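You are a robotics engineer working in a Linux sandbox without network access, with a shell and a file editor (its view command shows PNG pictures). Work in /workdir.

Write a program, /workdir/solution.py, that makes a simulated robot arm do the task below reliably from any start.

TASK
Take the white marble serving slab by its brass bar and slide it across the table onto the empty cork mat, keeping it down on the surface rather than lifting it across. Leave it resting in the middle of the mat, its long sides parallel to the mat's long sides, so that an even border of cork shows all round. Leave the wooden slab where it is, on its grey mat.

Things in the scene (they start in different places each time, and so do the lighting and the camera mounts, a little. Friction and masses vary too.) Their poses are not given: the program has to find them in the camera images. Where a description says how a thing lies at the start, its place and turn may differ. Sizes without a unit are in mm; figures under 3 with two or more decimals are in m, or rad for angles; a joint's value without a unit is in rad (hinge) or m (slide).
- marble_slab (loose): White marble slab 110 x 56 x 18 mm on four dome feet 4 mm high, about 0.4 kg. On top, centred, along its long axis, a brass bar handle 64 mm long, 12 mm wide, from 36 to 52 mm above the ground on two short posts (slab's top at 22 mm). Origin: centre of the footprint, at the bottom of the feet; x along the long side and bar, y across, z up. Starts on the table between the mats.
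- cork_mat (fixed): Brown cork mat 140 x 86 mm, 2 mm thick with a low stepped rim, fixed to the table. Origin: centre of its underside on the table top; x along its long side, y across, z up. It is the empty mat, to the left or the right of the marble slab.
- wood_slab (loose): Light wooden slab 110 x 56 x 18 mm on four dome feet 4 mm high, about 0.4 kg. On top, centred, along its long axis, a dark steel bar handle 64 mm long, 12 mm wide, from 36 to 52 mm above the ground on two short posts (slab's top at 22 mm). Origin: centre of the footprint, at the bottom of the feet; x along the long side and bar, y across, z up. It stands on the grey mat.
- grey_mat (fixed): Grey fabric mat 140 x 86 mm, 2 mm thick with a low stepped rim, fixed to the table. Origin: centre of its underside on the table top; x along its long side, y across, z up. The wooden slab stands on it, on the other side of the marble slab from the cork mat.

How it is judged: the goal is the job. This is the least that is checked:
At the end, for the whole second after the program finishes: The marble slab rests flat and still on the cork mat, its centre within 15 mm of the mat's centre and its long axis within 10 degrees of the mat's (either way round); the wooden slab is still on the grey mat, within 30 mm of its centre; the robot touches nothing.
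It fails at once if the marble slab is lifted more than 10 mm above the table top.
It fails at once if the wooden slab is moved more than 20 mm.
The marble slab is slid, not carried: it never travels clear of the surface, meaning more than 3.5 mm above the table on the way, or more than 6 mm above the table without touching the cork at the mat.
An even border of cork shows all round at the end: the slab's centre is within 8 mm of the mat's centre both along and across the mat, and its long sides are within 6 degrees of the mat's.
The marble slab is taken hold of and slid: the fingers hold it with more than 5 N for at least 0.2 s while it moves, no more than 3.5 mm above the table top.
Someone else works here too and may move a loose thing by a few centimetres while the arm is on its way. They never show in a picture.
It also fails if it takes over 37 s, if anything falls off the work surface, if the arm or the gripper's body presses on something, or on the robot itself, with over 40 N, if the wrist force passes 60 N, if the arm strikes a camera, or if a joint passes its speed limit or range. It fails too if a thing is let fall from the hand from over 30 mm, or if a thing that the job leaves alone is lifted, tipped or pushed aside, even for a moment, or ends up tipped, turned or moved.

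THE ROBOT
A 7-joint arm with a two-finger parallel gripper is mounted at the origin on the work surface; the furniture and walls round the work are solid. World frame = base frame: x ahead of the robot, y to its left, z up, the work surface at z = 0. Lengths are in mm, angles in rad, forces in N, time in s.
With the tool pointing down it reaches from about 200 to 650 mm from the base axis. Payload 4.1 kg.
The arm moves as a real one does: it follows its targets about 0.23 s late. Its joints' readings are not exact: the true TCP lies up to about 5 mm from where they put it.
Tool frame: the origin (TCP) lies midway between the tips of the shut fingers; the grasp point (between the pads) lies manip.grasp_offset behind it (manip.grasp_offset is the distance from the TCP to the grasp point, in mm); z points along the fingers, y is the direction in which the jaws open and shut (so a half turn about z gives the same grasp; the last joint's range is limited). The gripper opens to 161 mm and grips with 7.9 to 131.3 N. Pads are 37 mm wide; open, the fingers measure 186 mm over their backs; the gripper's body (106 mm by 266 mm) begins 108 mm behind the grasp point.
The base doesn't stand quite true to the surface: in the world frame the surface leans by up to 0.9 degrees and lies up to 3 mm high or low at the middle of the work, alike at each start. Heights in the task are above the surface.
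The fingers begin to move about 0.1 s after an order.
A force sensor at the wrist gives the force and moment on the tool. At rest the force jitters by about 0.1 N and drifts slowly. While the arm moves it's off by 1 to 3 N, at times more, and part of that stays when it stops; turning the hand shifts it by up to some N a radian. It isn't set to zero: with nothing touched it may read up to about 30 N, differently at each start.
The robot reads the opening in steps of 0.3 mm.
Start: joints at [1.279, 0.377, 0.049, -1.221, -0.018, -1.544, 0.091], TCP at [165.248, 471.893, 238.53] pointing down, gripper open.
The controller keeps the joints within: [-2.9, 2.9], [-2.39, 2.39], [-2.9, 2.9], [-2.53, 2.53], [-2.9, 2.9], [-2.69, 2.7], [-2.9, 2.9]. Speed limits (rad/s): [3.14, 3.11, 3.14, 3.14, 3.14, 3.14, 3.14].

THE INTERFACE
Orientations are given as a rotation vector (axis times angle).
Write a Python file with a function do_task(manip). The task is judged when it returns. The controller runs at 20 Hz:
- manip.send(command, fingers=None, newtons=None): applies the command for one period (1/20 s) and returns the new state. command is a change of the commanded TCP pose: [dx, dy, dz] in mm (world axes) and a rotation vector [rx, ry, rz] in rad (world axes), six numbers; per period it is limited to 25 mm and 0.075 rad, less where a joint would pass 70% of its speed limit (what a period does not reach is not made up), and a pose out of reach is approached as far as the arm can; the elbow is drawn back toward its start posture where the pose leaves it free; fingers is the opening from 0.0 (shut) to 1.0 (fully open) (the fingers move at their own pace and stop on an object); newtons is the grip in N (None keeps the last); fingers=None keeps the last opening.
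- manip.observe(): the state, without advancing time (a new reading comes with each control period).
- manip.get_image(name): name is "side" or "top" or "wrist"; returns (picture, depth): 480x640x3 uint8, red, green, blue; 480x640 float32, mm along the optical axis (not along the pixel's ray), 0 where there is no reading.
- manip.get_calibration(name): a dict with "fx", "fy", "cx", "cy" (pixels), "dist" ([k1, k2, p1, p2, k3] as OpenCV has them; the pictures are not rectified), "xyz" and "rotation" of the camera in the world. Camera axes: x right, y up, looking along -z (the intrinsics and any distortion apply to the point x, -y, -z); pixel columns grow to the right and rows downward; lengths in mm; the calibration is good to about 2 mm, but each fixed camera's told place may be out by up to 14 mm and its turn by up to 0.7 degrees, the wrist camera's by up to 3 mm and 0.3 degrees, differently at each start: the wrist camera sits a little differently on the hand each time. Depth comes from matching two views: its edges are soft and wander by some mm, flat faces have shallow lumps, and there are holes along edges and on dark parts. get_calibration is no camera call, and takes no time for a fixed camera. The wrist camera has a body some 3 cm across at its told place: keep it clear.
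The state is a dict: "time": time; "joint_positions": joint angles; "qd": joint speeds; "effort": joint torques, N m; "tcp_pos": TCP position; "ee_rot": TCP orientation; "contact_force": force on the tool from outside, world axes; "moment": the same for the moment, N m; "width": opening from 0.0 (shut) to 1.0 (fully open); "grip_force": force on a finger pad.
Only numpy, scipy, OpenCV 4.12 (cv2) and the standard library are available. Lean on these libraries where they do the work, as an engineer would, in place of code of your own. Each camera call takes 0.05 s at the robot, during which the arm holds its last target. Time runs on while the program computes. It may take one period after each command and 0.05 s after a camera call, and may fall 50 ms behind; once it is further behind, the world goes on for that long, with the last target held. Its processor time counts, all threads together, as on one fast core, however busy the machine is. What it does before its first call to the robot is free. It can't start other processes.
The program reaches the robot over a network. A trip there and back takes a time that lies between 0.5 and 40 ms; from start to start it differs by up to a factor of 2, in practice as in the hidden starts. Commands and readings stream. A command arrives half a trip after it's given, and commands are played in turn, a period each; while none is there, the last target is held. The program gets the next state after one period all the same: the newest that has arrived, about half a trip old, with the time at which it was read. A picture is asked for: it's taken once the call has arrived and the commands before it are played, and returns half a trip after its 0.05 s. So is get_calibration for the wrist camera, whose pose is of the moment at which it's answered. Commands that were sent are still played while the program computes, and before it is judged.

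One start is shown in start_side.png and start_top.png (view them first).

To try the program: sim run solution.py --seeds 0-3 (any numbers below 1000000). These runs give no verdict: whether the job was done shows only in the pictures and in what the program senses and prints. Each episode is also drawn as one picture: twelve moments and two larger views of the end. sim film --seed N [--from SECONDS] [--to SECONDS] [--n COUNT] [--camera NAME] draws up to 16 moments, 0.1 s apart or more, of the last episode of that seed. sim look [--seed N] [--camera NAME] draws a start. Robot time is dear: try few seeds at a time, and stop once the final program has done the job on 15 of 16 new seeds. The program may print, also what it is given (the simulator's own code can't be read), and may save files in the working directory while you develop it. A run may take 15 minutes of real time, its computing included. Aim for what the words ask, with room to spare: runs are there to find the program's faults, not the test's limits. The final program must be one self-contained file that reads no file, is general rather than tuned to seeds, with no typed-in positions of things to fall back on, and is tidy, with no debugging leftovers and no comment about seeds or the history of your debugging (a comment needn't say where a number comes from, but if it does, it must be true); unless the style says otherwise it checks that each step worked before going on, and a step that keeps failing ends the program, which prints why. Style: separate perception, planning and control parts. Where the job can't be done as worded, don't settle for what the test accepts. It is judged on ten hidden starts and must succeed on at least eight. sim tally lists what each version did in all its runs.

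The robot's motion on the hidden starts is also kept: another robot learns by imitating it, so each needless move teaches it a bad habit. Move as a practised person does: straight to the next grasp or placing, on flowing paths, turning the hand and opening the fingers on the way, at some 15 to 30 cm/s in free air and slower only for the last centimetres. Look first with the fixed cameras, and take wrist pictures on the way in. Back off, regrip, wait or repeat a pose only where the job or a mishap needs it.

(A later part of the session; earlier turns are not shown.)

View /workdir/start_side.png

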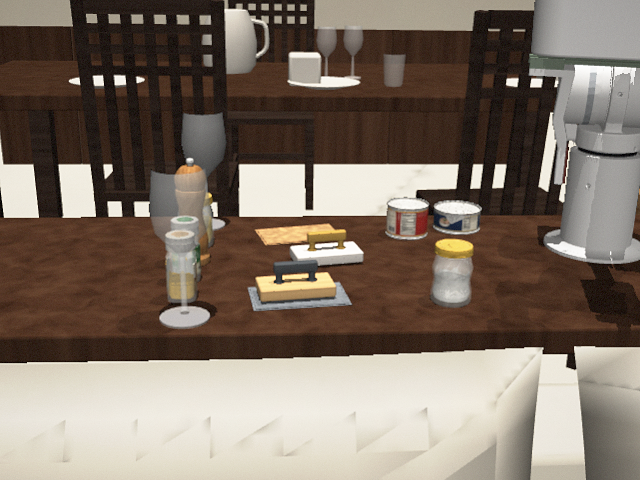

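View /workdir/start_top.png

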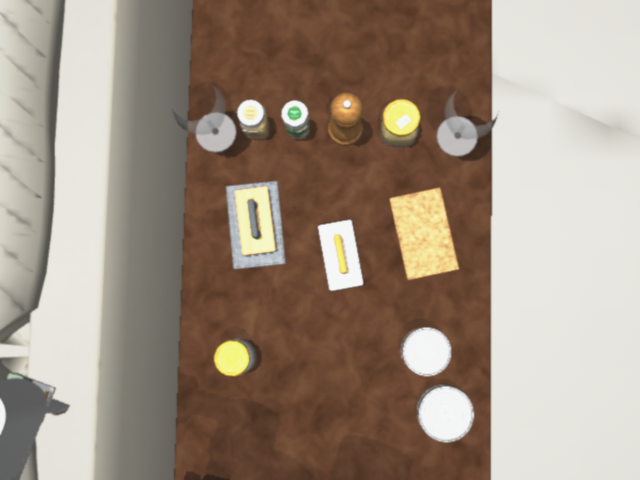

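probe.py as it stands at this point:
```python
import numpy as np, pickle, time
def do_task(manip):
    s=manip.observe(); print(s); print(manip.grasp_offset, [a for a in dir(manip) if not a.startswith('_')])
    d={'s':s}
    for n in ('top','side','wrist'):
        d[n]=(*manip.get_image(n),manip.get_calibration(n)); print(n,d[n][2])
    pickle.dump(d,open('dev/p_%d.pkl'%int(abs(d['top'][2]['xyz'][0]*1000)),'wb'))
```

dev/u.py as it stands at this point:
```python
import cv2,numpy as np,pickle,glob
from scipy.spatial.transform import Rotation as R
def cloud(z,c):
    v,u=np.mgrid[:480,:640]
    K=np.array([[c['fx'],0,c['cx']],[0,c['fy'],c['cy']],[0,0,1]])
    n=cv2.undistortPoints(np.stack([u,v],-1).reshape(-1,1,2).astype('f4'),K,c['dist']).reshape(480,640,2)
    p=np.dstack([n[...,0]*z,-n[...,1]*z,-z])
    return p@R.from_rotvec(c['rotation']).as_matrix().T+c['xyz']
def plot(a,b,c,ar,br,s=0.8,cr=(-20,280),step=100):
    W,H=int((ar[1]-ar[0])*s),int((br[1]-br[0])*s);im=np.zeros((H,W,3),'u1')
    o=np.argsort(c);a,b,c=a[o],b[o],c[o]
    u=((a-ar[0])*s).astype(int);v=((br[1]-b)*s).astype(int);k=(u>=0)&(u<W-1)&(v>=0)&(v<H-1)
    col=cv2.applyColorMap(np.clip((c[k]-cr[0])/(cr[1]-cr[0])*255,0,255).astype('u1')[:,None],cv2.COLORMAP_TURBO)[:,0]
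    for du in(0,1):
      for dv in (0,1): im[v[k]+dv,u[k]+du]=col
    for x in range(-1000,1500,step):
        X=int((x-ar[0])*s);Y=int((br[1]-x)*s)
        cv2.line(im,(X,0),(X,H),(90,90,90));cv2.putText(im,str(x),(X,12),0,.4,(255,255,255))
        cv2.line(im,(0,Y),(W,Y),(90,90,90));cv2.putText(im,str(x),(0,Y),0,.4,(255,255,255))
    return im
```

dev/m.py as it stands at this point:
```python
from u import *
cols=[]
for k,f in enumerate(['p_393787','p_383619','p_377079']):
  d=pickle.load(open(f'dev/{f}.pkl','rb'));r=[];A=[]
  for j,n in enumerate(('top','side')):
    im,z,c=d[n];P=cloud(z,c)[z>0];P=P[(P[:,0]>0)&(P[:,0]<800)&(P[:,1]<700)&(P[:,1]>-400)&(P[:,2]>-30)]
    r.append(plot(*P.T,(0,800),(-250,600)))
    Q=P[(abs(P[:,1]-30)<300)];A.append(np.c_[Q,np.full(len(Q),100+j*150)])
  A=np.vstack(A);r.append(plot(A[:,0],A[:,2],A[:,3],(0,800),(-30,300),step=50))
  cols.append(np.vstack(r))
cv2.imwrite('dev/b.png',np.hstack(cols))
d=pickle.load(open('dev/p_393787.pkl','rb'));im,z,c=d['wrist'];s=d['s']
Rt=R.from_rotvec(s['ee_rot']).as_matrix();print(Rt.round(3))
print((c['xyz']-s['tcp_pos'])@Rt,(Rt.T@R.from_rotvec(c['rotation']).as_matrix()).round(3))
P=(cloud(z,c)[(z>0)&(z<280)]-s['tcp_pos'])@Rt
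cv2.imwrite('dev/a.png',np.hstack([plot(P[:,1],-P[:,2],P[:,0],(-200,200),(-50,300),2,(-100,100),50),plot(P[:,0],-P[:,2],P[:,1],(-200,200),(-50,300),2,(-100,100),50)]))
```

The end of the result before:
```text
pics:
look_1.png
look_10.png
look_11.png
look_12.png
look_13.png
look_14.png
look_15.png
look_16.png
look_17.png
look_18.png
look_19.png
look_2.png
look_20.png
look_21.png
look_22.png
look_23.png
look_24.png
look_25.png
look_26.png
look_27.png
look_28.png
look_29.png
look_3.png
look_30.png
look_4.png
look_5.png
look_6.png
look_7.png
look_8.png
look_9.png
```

```bash
cd /workdir; mkdir -p dev/d; i=0; for f in p_393787 p_383619 p_377079 p_391367; do mv dev/$f.pkl dev/d/s$i.pkl; i=$((i+1)); done
cat > probe.py <<'E'
import pickle
def do_task(manip):
    d={'s':manip.observe()}
    for n in ('top','side'):
        d[n]=(*manip.get_image(n),manip.get_calibration(n))
    pickle.dump(d,open('dev/last.pkl','wb'))
E
for s in 6 7 9 11 14 16 18 20 21 23 24 25 28 29; do sim run probe.py --seeds $s >/dev/null; mv dev/last.pkl dev/d/s$s.pkl; done
cat > probe2.py <<'E'
import pickle, numpy as np
from scipy.spatial.transform import Rotation as R
def do_task(manip):
    s=manip.observe(); log=[]; pics=[]
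    cur=[s['tcp_pos'].copy(),R.from_rotvec(s['ee_rot'])]
    def pic(n):
        a=manip.observe(); im=manip.get_image(n); b=manip.observe(); c=manip.get_calibration(n); e=manip.observe()
        pics.append((n,*im,c,a,b,e))
    def go(p,yaw,n,f=None,shots=()):
        Rg=R.from_euler('z',yaw)*R.from_euler('x',np.pi)
        dp=np.array(p)-cur[0]; dr=(Rg*cur[1].inv()).as_rotvec()
        t=np.linspace(0,1,n+1); u=np.diff(3*t**2-2*t**3)
        for i,k in enumerate(u):
            log.append((manip.send(np.r_[dp*k,dr*k],f),cur[0]+dp*u[:i+1].sum()))
            if i in shots: pic('wrist')
        cur[:]=[np.array(p,float),Rg]
    def wait(n):
        for i in range(n): log.append((manip.send(np.zeros(6)),cur[0]))
    pic('top')
    go([420,60,200],0,45,0.3,(25,32,38)); wait(12); pic('wrist');pic('side');pic('top')
    go([420,60,110],0,15,None,(7,)); wait(12); pic('wrist');pic('side')
    go([400,40,110],np.pi/2,30,0.08); wait(12); pic('wrist');pic('side');pic('top')
    pickle.dump((log,pics),open('dev/move.pkl','wb'))
E
sim run probe2.py --seeds 13
```

```text
seed 13: ran (9.15 s, 0.06 s of it while the program computed)
  peaks (forces smoothed over 0.04 s; joint_speed as a share of its limit): {'wrist_N': 3.38, 'joint_speed': 0.46}; upsets: ['marble_slab was moved 32 mm at 1.9 s']
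seed 13 drawn, picture: /workdir/pics/film_19_13.png
1 run
```

```bash
cd /workdir; cat > dev/m.py <<'E'
from u import *
log,pics=pickle.load(open('dev/move.pkl','rb'))
for s,c in log[::3]: print(round(s['time'],3),s['tcp_pos'].round(1),c.round(1),s['contact_force'].round(1),round(s['width'],3),s['joint_positions'].round(2))
off=np.array([87.84713403,4.04239561,-226.77907488])
for n,im,z,c,a,b,e in pics:
    f=lambda s:(round(s['time'],3),(s['tcp_pos']+R.from_rotvec(s['ee_rot']).apply(off)).round(1))
    print(n,c['xyz'].round(1),f(a),f(b),f(e))
ims=[p[1][...,::-1] for p in pics]
cv2.imwrite('dev/a.png',np.vstack([np.hstack(ims[i:i+4]) for i in (1,5,9)]))
E
python3 dev/m.py
```

View /workdir/dev/a.png

View /workdir/pics/film_19_13.png

```text
0.125 [165.2 471.9 238.5] [165.5 471.3 238.5] [-1.9 18.2  5. ] 1.001 [ 1.28  0.38  0.05 -1.22 -0.02 -1.54  0.09]
0.275 [165.2 471.9 238.7] [170.8 462.7 237.6] [-2.3 18.7  5.4] 0.978 [ 1.28  0.38  0.05 -1.22 -0.02 -1.54  0.09]
0.425 [167.6 468.  238.3] [181.7 445.1 236. ] [-2.6 19.4  5.8] 0.869 [ 1.28  0.37  0.04 -1.23 -0.02 -1.54  0.1 ]
0.575 [175.1 456.  237. ] [197.3 419.9 233.6] [-2.5 19.5  5.2] 0.751 [ 1.27  0.35  0.03 -1.26 -0.01 -1.53  0.1 ]
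0.725 [187.8 436.3 235.4] [216.7 388.6 230.7] [-2.5 19.3  5.4] 0.632 [ 1.25  0.32 -0.   -1.31  0.   -1.51  0.12]
0.875 [204.6 410.  233.2] [238.9 352.7 227.4] [-2.2 19.1  5.1] 0.513 [ 1.22  0.29 -0.04 -1.36  0.01 -1.49  0.13]
1.025 [224.9 378.  230.5] [263.1 313.6 223.7] [-1.8 18.6  5.9] 0.394 [ 1.19  0.26 -0.08 -1.42  0.02 -1.47  0.15]
1.175 [247.8 341.8 227.2] [288.3 272.8 219.9] [-1.6 18.5  5.2] 0.308 [ 1.14  0.22 -0.13 -1.47  0.03 -1.45  0.17]
1.325 [272.2 302.8 223.6] [313.7 231.8 216.1] [-2.2 18.7  4.6] 0.299 [ 1.08  0.2  -0.18 -1.52  0.04 -1.43  0.17]
1.608 [314.1 233.5 217.2] [338.4 191.9 212.3] [-0.6 16.7  4.7] 0.299 [ 0.96  0.18 -0.26 -1.56  0.05 -1.4   0.17]
1.758 [326.5 213.3 215.1] [361.3 154.8 208.9] [-2.8 20.2  5.8] 0.299 [ 0.92  0.19 -0.29 -1.57  0.06 -1.39  0.17]
2.042 [363.  152.7 208.9] [381.8 121.8 205.8] [ 0.5 15.8  4.6] 0.299 [ 0.78  0.21 -0.34 -1.56  0.07 -1.38  0.15]
2.192 [373.4 134.8 207.1] [398.7  94.4 203.2] [-2.8 19.6  5.1] 0.299 [ 0.73  0.23 -0.35 -1.55  0.08 -1.38  0.15]
2.483 [399.3  92.7 203.2] [411.3  74.1 201.3] [-0.1 17.   5.5] 0.299 [ 0.61  0.27 -0.37 -1.52  0.1  -1.38  0.14]
2.633 [406.2  82.1 202.2] [418.5  62.4 200.2] [-1.8 19.2  5.4] 0.299 [ 0.58  0.28 -0.37 -1.51  0.1  -1.38  0.14]
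2.783 [413.5  70.7 201.3] [420.  60. 200.] [-1.2 18.2  5.5] 0.299 [ 0.55  0.29 -0.37 -1.49  0.11 -1.38  0.14]
2.933 [417.9  63.7 200.2] [420.  60. 200.] [-1.  17.8  5.1] 0.299 [ 0.52  0.3  -0.36 -1.49  0.11 -1.38  0.14]
3.083 [419.4  61.6 199.7] [420.  60. 200.] [-1.4 18.4  5. ] 0.299 [ 0.5   0.3  -0.35 -1.49  0.1  -1.38  0.14]
3.233 [420.3  61.  200.2] [420.  60. 200.] [-1.3 18.7  5.5] 0.299 [ 0.49  0.29 -0.33 -1.49  0.1  -1.38  0.15]
3.7 [420.1  60.1 200.1] [420.   60.  198.9] [-1.5 18.5  5.1] 0.299 [ 0.46  0.28 -0.3  -1.5   0.08 -1.37  0.16]
3.85 [420.2  60.1 199.4] [420.   60.  184.2] [-1.7 18.7  5.7] 0.299 [ 0.46  0.28 -0.3  -1.5   0.08 -1.37  0.16]
4.0 [420.6  60.2 192.6] [420.   60.  159.5] [-1.4 18.1  6.8] 0.299 [ 0.46  0.28 -0.29 -1.52  0.08 -1.35  0.16]
4.283 [420.   59.3 160. ] [420.   60.  133.3] [-2.  18.3  4.1] 0.299 [ 0.44  0.3  -0.27 -1.59  0.08 -1.26  0.16]
4.433 [420.8  59.8 146.4] [420.   60.  114.4] [-1.1 18.   6.5] 0.299 [ 0.44  0.31 -0.27 -1.62  0.09 -1.22  0.15]
4.583 [420.5  59.9 128.1] [420.  60. 110.] [-1.8 18.2  4.9] 0.299 [ 0.43  0.33 -0.26 -1.65  0.09 -1.17  0.15]
4.733 [420.   59.8 115.9] [420.  60. 110.] [-1.8 18.   4. ] 0.299 [ 0.43  0.34 -0.25 -1.68  0.09 -1.14  0.15]
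4.883 [420.1  60.5 111.8] [420.  60. 110.] [-1.4 18.9  5. ] 0.299 [ 0.42  0.34 -0.24 -1.69  0.09 -1.12  0.15]
5.033 [420.1  60.3 110.3] [420.  60. 110.] [-1.7 18.5  5.2] 0.299 [ 0.41  0.34 -0.23 -1.69  0.09 -1.12  0.15]
5.408 [420.1  60.  110.1] [419.9  59.9 110. ] [-1.6 18.6  5.1] 0.299 [ 0.4   0.34 -0.22 -1.7   0.08 -1.12  0.16]
5.558 [420.1  60.  110. ] [419.  59. 110.] [-1.4 18.6  5.3] 0.279 [ 0.4   0.34 -0.21 -1.7   0.08 -1.12  0.16]
5.708 [419.6  59.7 109.9] [417.2  57.2 110. ] [-1.2 18.8  5. ] 0.168 [ 0.39  0.33 -0.2  -1.7   0.07 -1.12  0.12]
5.858 [418.3  58.5 109.9] [414.8  54.8 110. ] [-1.6 19.   5.3] 0.086 [ 0.37  0.32 -0.18 -1.71  0.06 -1.12  0.04]
6.008 [416.4  56.6 109.9] [412.  52. 110.] [-1.4 19.1  5.5] 0.08 [ 0.35  0.31 -0.15 -1.72  0.05 -1.11 -0.11]
6.158 [414.   54.1 109.9] [409.  49. 110.] [-0.8 18.5  5.1] 0.08 [ 0.32  0.3  -0.12 -1.74  0.04 -1.11 -0.29]
6.308 [411.2  51.2 110. ] [406.1  46.1 110. ] [-1.5 18.9  5.2] 0.08 [ 0.29  0.28 -0.09 -1.76  0.03 -1.11 -0.5 ]
6.458 [408.3  48.3 110. ] [403.5  43.5 110. ] [-1.8 18.4  5.2] 0.08 [ 0.26  0.27 -0.06 -1.77  0.02 -1.1  -0.72]
6.608 [405.6  45.5 110.1] [401.5  41.5 110. ] [-1.9 18.3  4.8] 0.08 [ 0.23  0.25 -0.03 -1.79  0.01 -1.1  -0.93]
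6.758 [403.3  43.1 110.1] [400.3  40.3 110. ] [-2.  18.1  5. ] 0.08 [ 0.21  0.24 -0.01 -1.8   0.   -1.1  -1.11]
6.908 [401.5  41.2 110.2] [400.  40. 110.] [-2.2 18.5  5.1] 0.08 [ 0.2   0.24  0.   -1.81 -0.   -1.1  -1.25]
7.058 [400.6  40.3 110.2] [400.  40. 110.] [-1.4 17.8  5.3] 0.08 [ 0.19  0.23  0.01 -1.81 -0.   -1.09 -1.32]
7.208 [400.4  40.  110.2] [400.  40. 110.] [-1.5 18.2  5.1] 0.08 [ 0.19  0.23  0.   -1.81 -0.   -1.09 -1.35]
7.358 [400.1  39.4 110.3] [400.  40. 110.] [-1.8 18.   5.4] 0.08 [ 0.2   0.23 -0.   -1.81 -0.   -1.09 -1.36]
top [ 388.1   63.8 1355.1] (0.0, array([198. , 553.5, 465.3])) (0.075, array([198. , 553.5, 465.3])) (0.075, array([198. , 553.5, 465.3]))
wrist [378.  298.3 445.9] (1.375, array([350.7, 341.9, 449.3])) (1.475, array([371.5, 309. , 446.8])) (1.508, array([378. , 298.3, 445.9]))
wrist [442.4 184.8 436.6] (1.858, array([421.7, 222.3, 440. ])) (1.95, array([436.1, 196.3, 437.5])) (1.992, array([442.4, 184.8, 436.6]))
wrist [482.8 106.6 430.7] (2.292, array([469.5, 132.7, 432.7])) (2.392, array([479.7, 112.9, 431.3])) (2.433, array([483.5, 105.1, 430.6]))
wrist [508.   56.3 427. ] (3.333, array([508. ,  56.6, 427. ])) (3.425, array([508. ,  56.4, 427. ])) (3.467, array([508. ,  56.3, 427. ]))
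side [ 563.  1298.6  466.8] (3.467, array([508. ,  56.3, 427. ])) (3.558, array([507.9,  56.1, 427. ])) (3.558, array([507.9,  56.1, 427. ]))
top [ 388.1   63.8 1355.1] (3.558, array([507.9,  56.1, 427. ])) (3.65, array([507.9,  56. , 426.9])) (3.65, array([507.9,  56. , 426.9]))
wrist [508.1  55.8 397.6] (4.05, array([508. ,  56. , 414.9])) (4.15, array([508.1,  55.8, 402.2])) (4.183, array([508.1,  55.8, 397.6]))
wrist [508.   56.  336.8] (5.133, array([508. ,  56.1, 336.8])) (5.225, array([508. ,  56. , 336.8])) (5.267, array([508. ,  56. , 336.8]))
side [ 563.  1298.6  466.8] (5.267, array([508. ,  56. , 336.8])) (5.358, array([508. ,  56. , 336.9])) (5.358, array([508. ,  56. , 336.9]))
wrist [405.2 127.6 336.7] (7.458, array([405.1, 127.5, 336.7])) (7.558, array([405.1, 127.6, 336.7])) (7.592, array([405.2, 127.7, 336.7]))
side [ 563.  1298.6  466.8] (7.592, array([405.2, 127.7, 336.7])) (7.683, array([405.3, 127.7, 336.7])) (7.683, array([405.3, 127.7, 336.7]))
top [ 388.1   63.8 1355.1] (7.683, array([405.3, 127.7, 336.7])) (7.775, array([405.3, 127.8, 336.7])) (7.775, array([405.3, 127.8, 336.7]))
```

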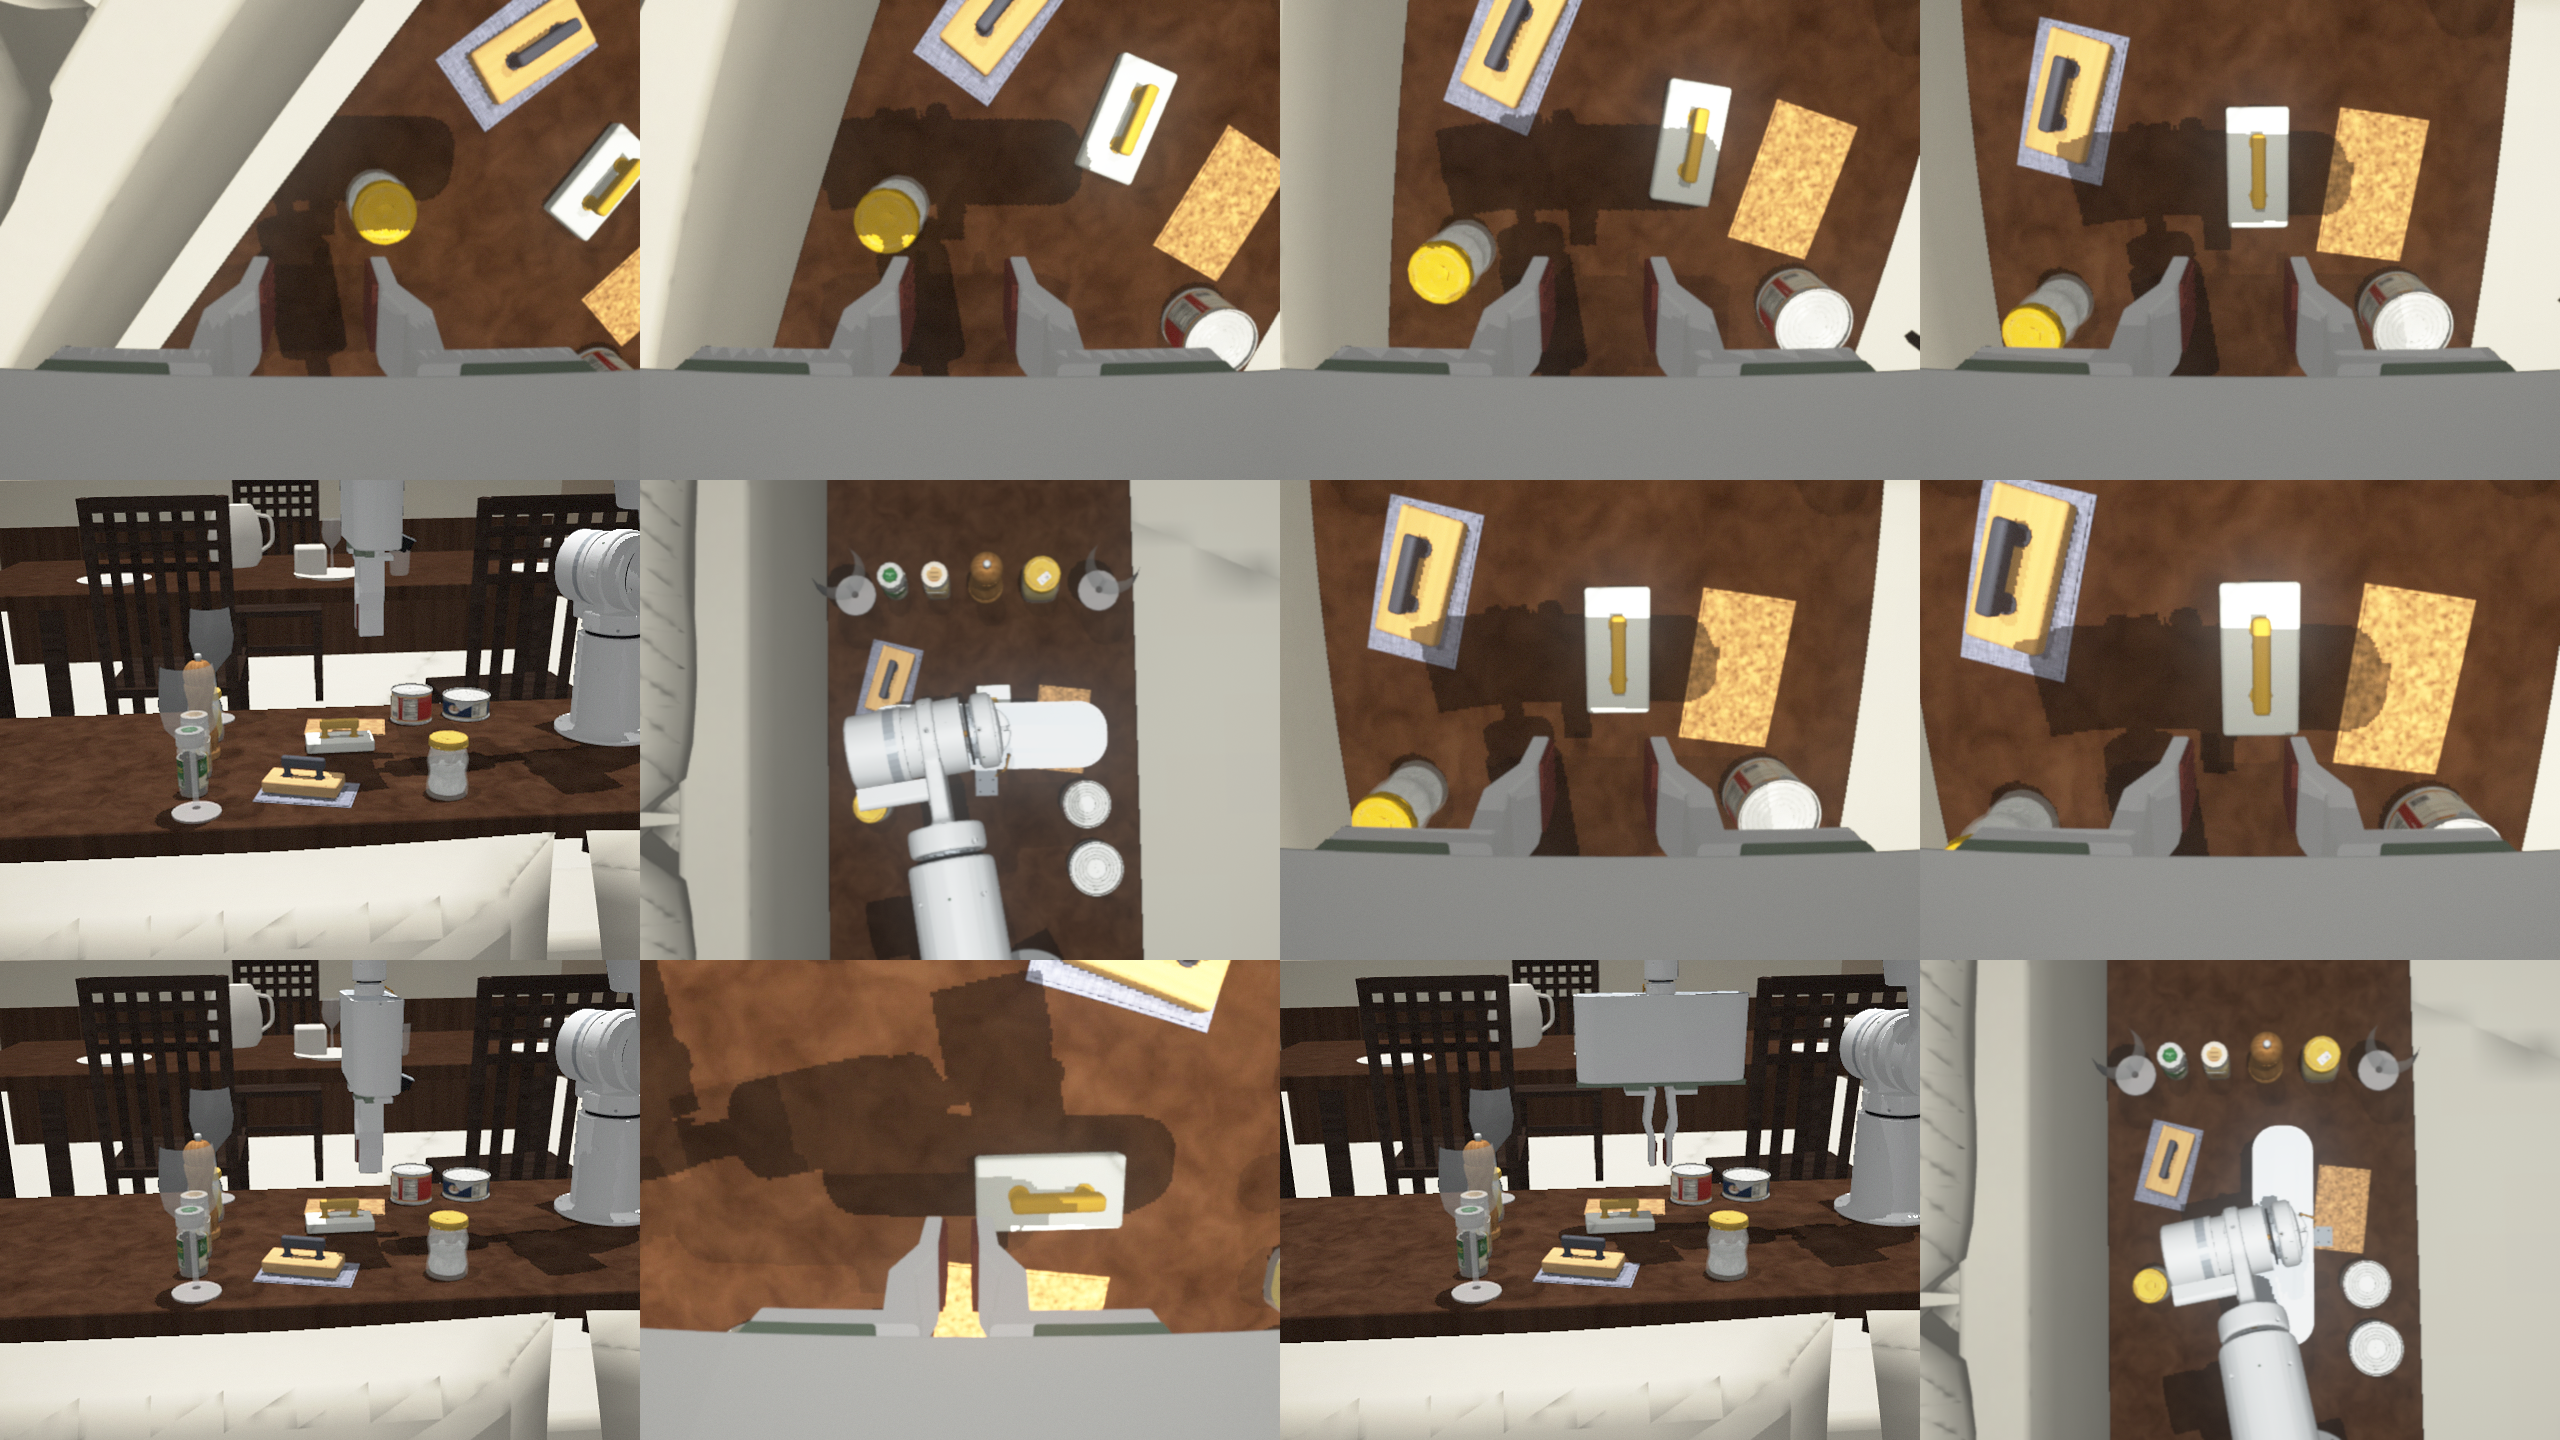

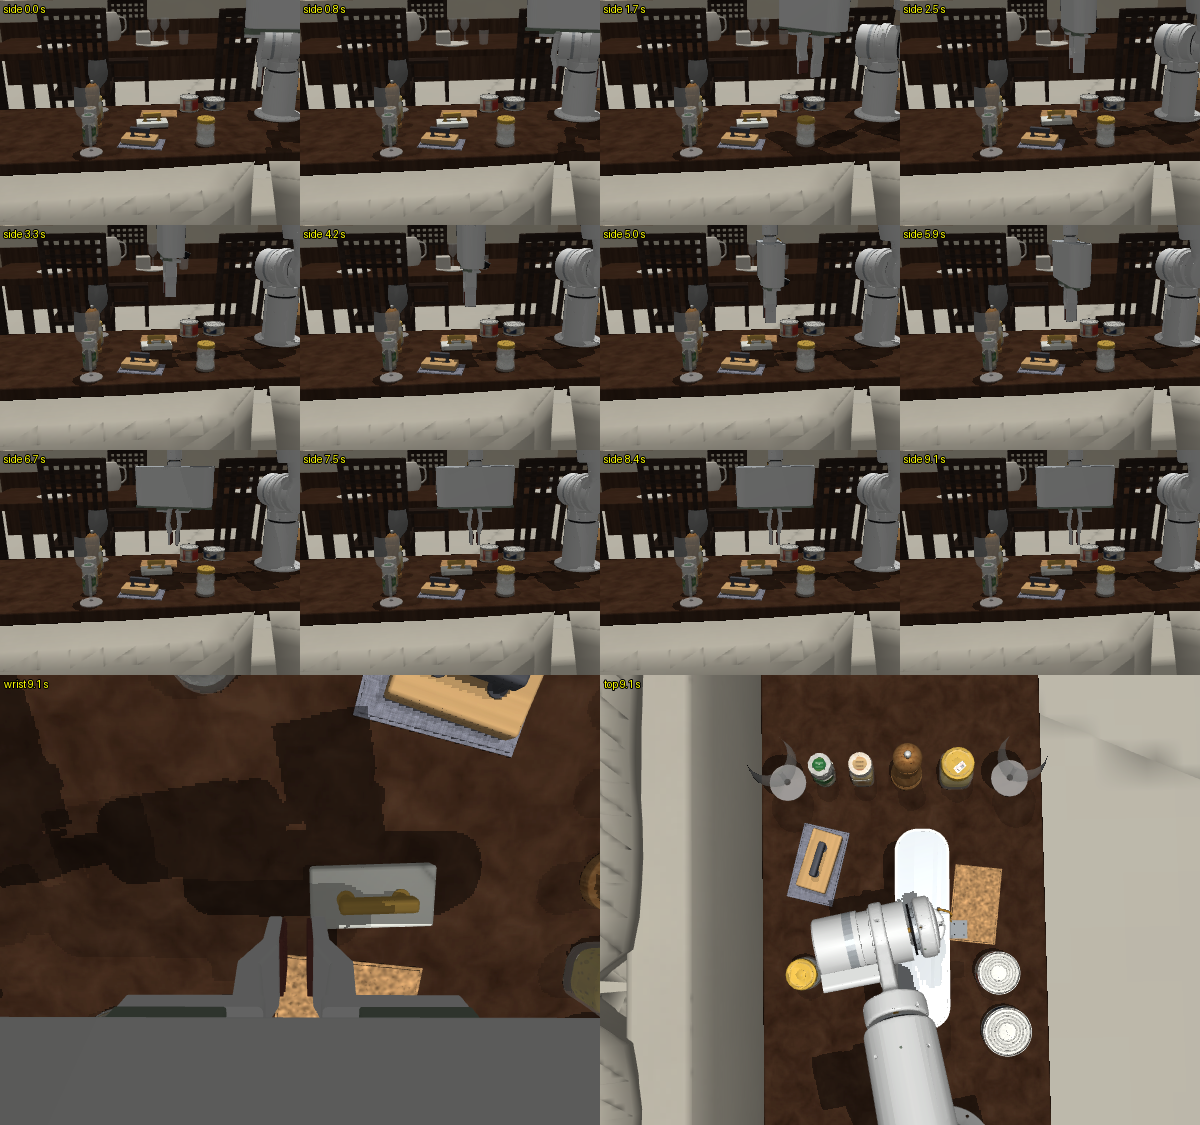

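```bash
cd /workdir; cat > dev/m.py <<'E'
from u import *
log,pics=pickle.load(open('dev/move.pkl','rb'))
out=[]
for i in (9,11,12,6):
    n,im,z,c,a,b,e=pics[i]; Rt=R.from_rotvec(b['ee_rot']).as_matrix()
    P=(cloud(z,c)[z>0]-b['tcp_pos'])@Rt; P=P[(abs(P[:,0])<150)&(abs(P[:,1])<170)&(P[:,2]<15)]
    out.append(np.vstack([plot(P[:,1],-P[:,2],P[:,0],(-170,170),(-30,400),1.4,(-100,100),50),plot(P[:,0],-P[:,2],P[:,1],(-170,170),(-30,400),1.4,(-150,150),50)]))
cv2.imwrite('dev/a.png',np.hstack(out))
z=lambda i,x,y,w,h,s:cv2.resize(pics[i][1][y:y+h,x:x+w,::-1],None,fx=s,fy=s,interpolation=cv2.INTER_CUBIC)
cv2.imwrite('dev/b.png',np.vstack([np.hstack([z(9,240,60,200,300,3),z(11,280,60,200,300,3),z(8,280,60,300,300,3)])]))
E
python3 dev/m.py
```

View /workdir/dev/a.png

View /workdir/dev/b.png

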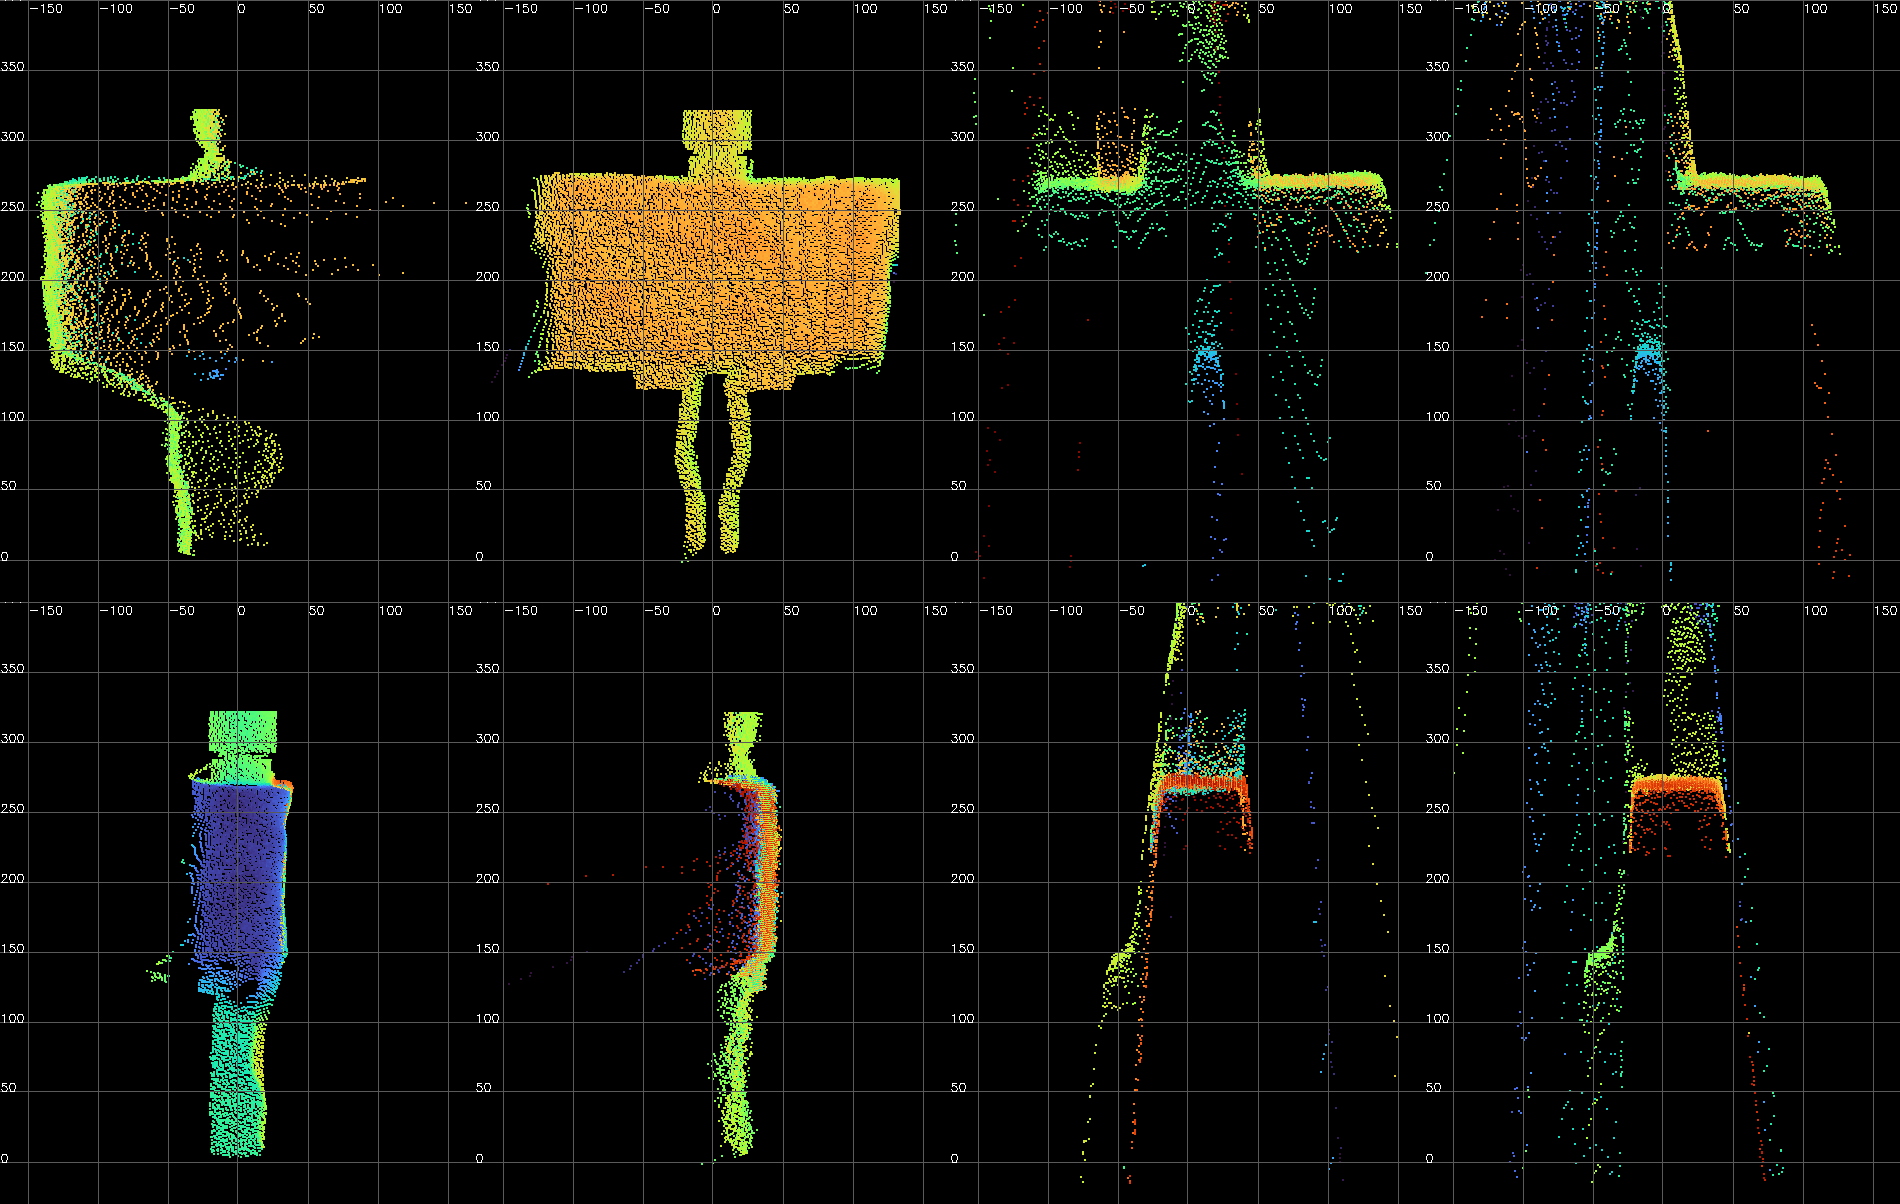

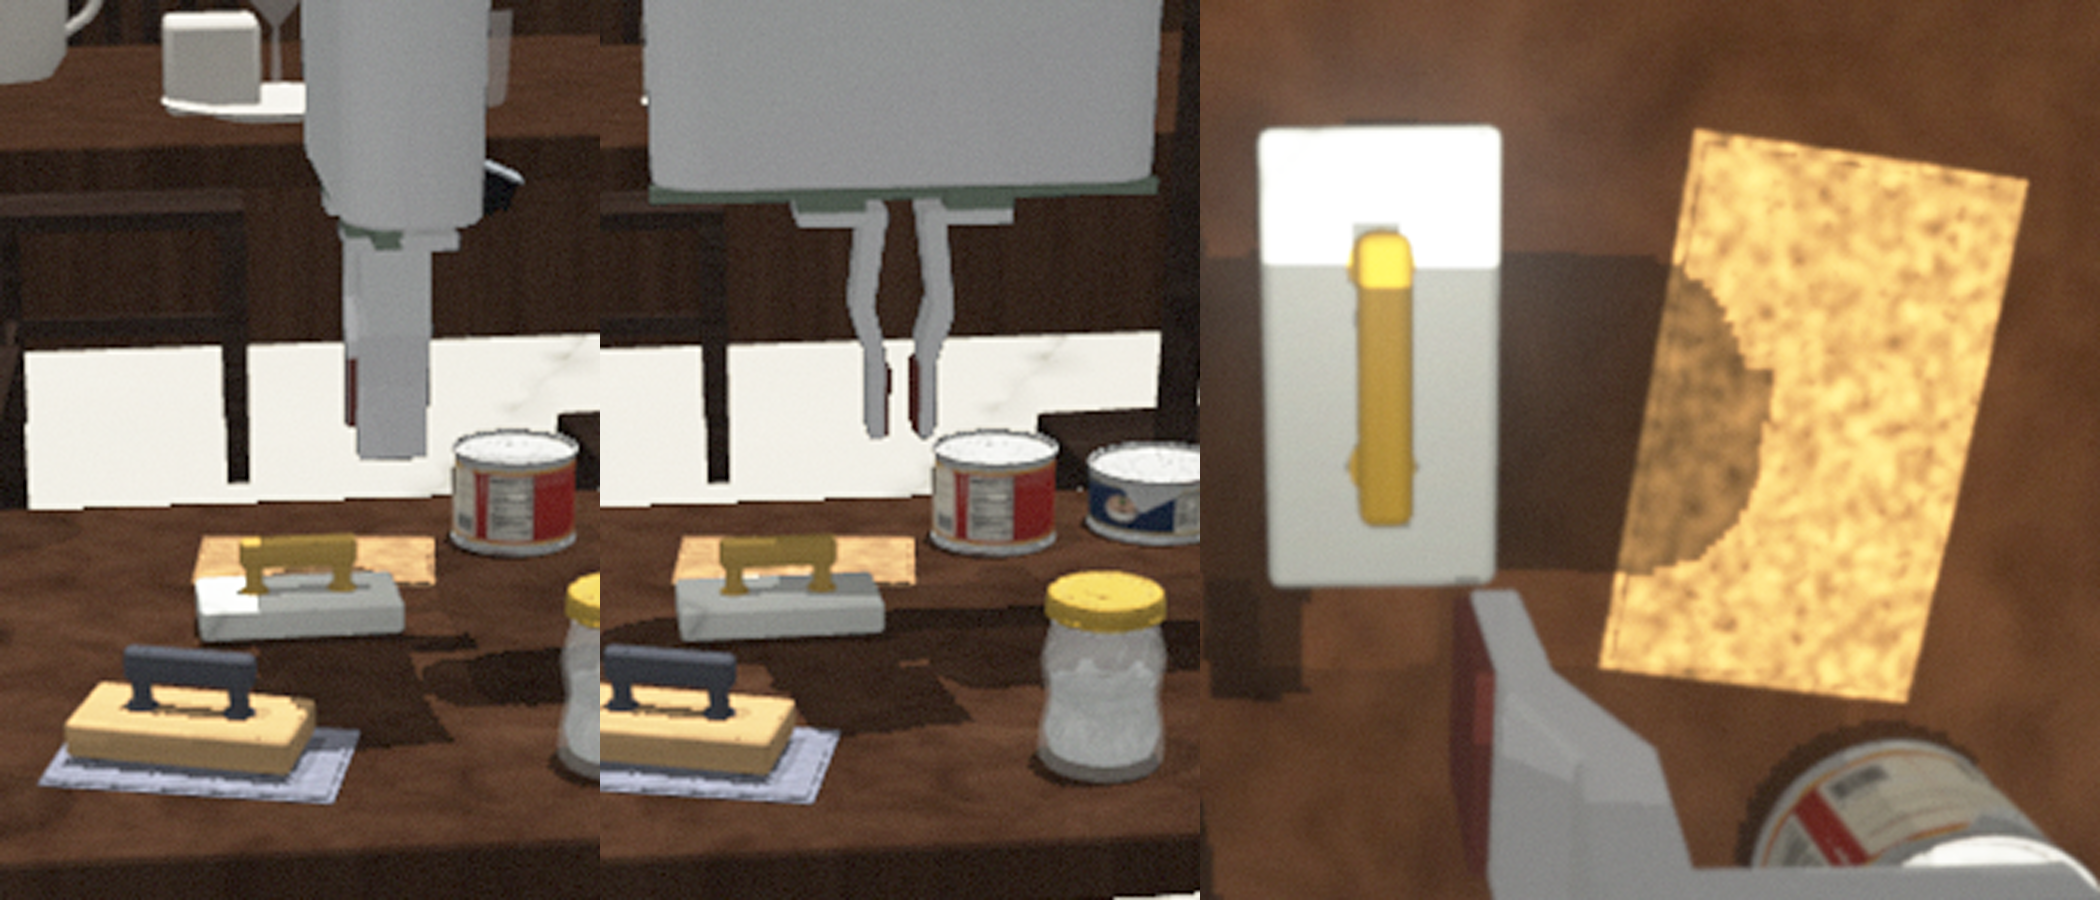

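```bash
cd /workdir; cat > dev/m.py <<'E'
from u import *
log,pics=pickle.load(open('dev/move.pkl','rb'))
ims=[pickle.load(open(f'dev/d/s{s}.pkl','rb'))['top'][0][60:420,170:510] for s in (1,6,11,20,23,24,25)]+[cv2.resize(pics[i][1][:380],(340,360)) for i in (8,10)]
rows=[[],[],[]]
for im in ims:
    h=cv2.cvtColor(im.astype('f4')/255,cv2.COLOR_RGB2HSV)
    H=(h[...,0]+180)%360-180
    print(np.percentile(H[h[...,1]>.3],[10,25,50]).round(1),np.percentile(h[...,1][h[...,1]>.3],[10,50]).round(2))
    rows[0].append(im[...,::-1]);rows[1].append(cv2.applyColorMap(np.clip(H/60*255,0,255).astype('u1'),cv2.COLORMAP_TURBO));rows[2].append(cv2.applyColorMap((h[...,1]*255).astype('u1'),cv2.COLORMAP_TURBO))
cv2.imwrite('dev/a.png',np.vstack([np.hstack(r) for r in rows]))
E
python3 dev/m.py
```

View /workdir/dev/a.png

```text
[21.6 22.  22.8] [0.48 0.52]
[19.1 20.4 21.5] [0.36 0.45]
[20.9 21.4 22.2] [0.45 0.49]
[21.  21.8 22.5] [0.38 0.46]
[20.6 21.4 22.2] [0.46 0.5 ]
[20.8 21.4 22.1] [0.44 0.52]
[20.8 21.4 22.2] [0.36 0.47]
[21.2 22.6 24. ] [0.45 0.57]
[21.7 22.7 23.7] [0.49 0.57]
```

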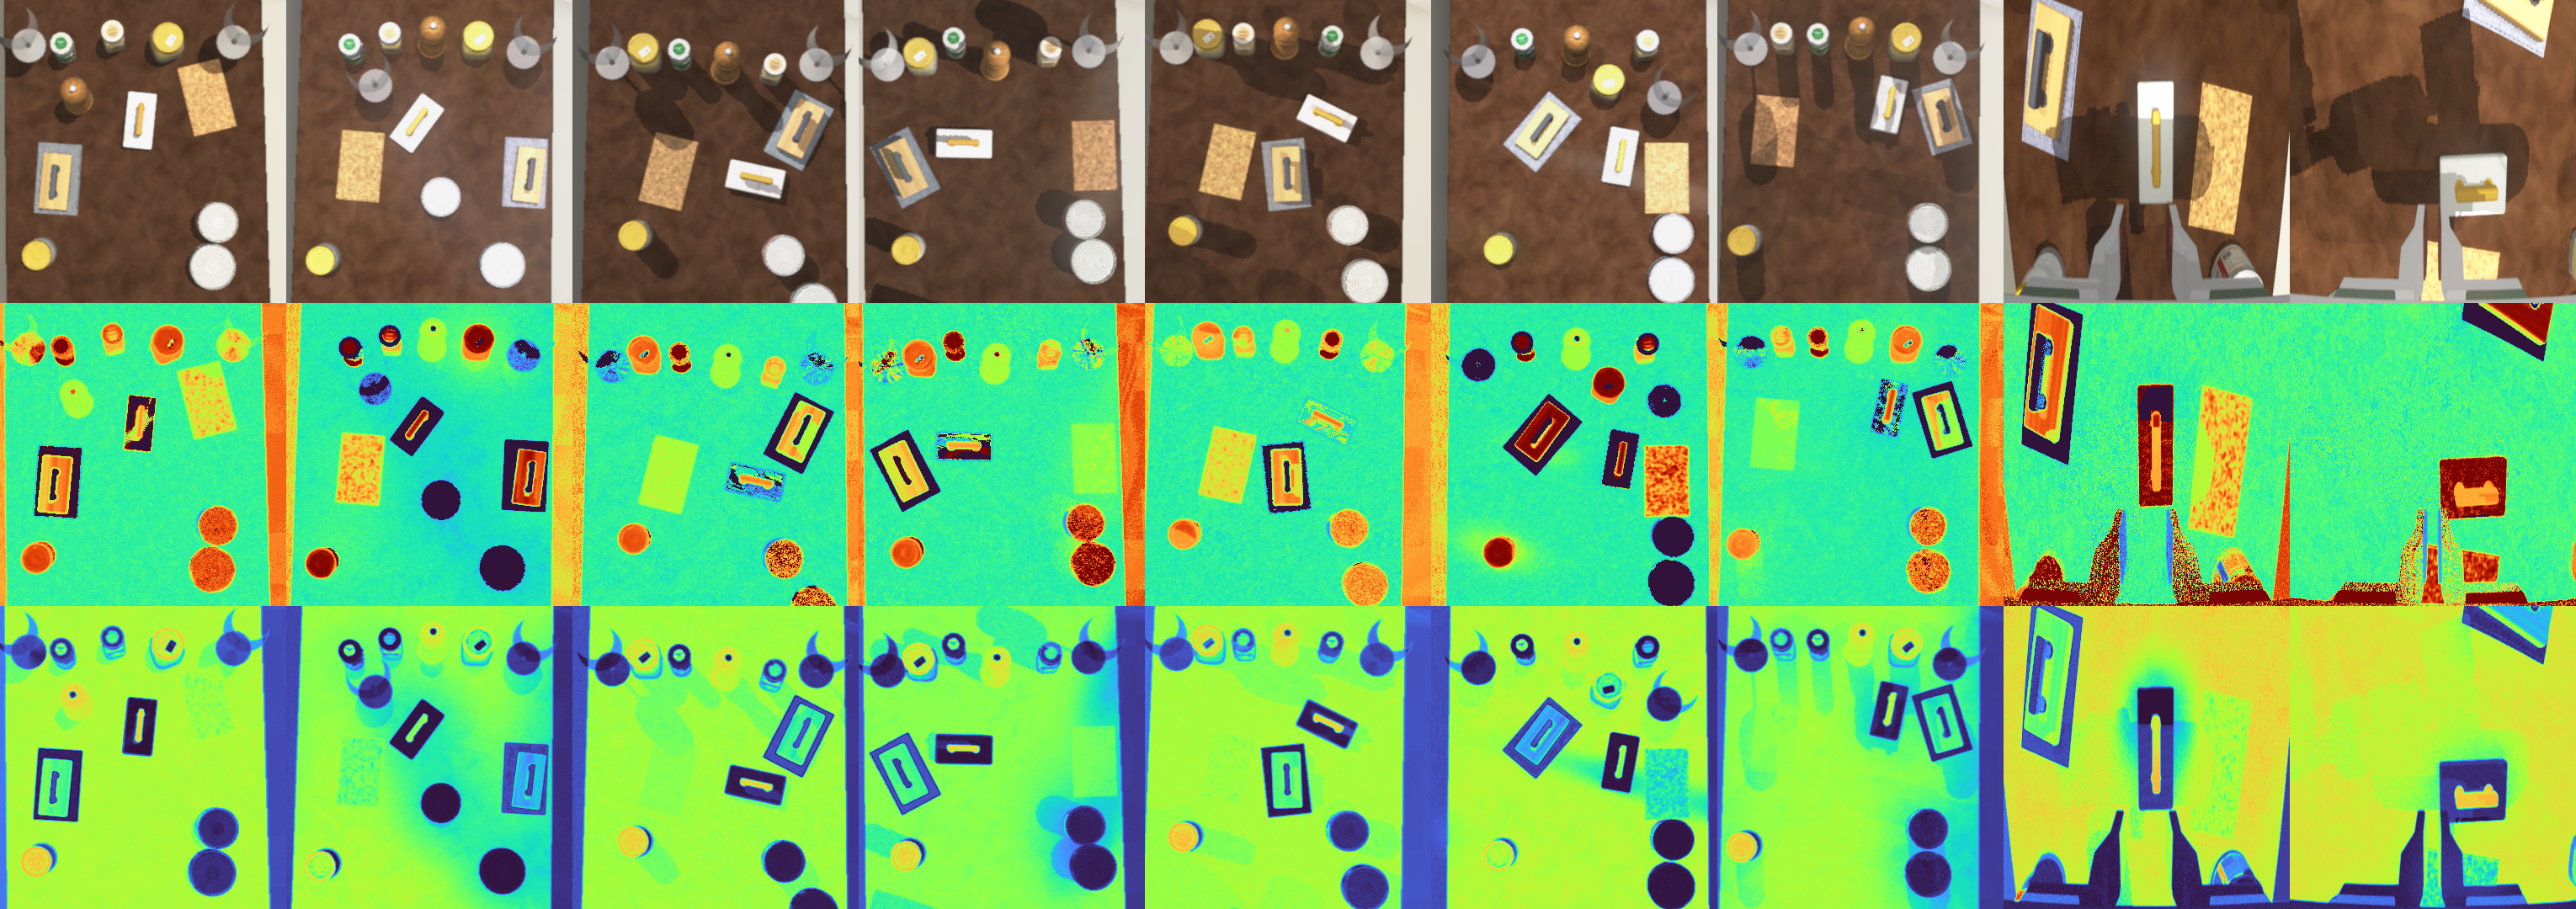

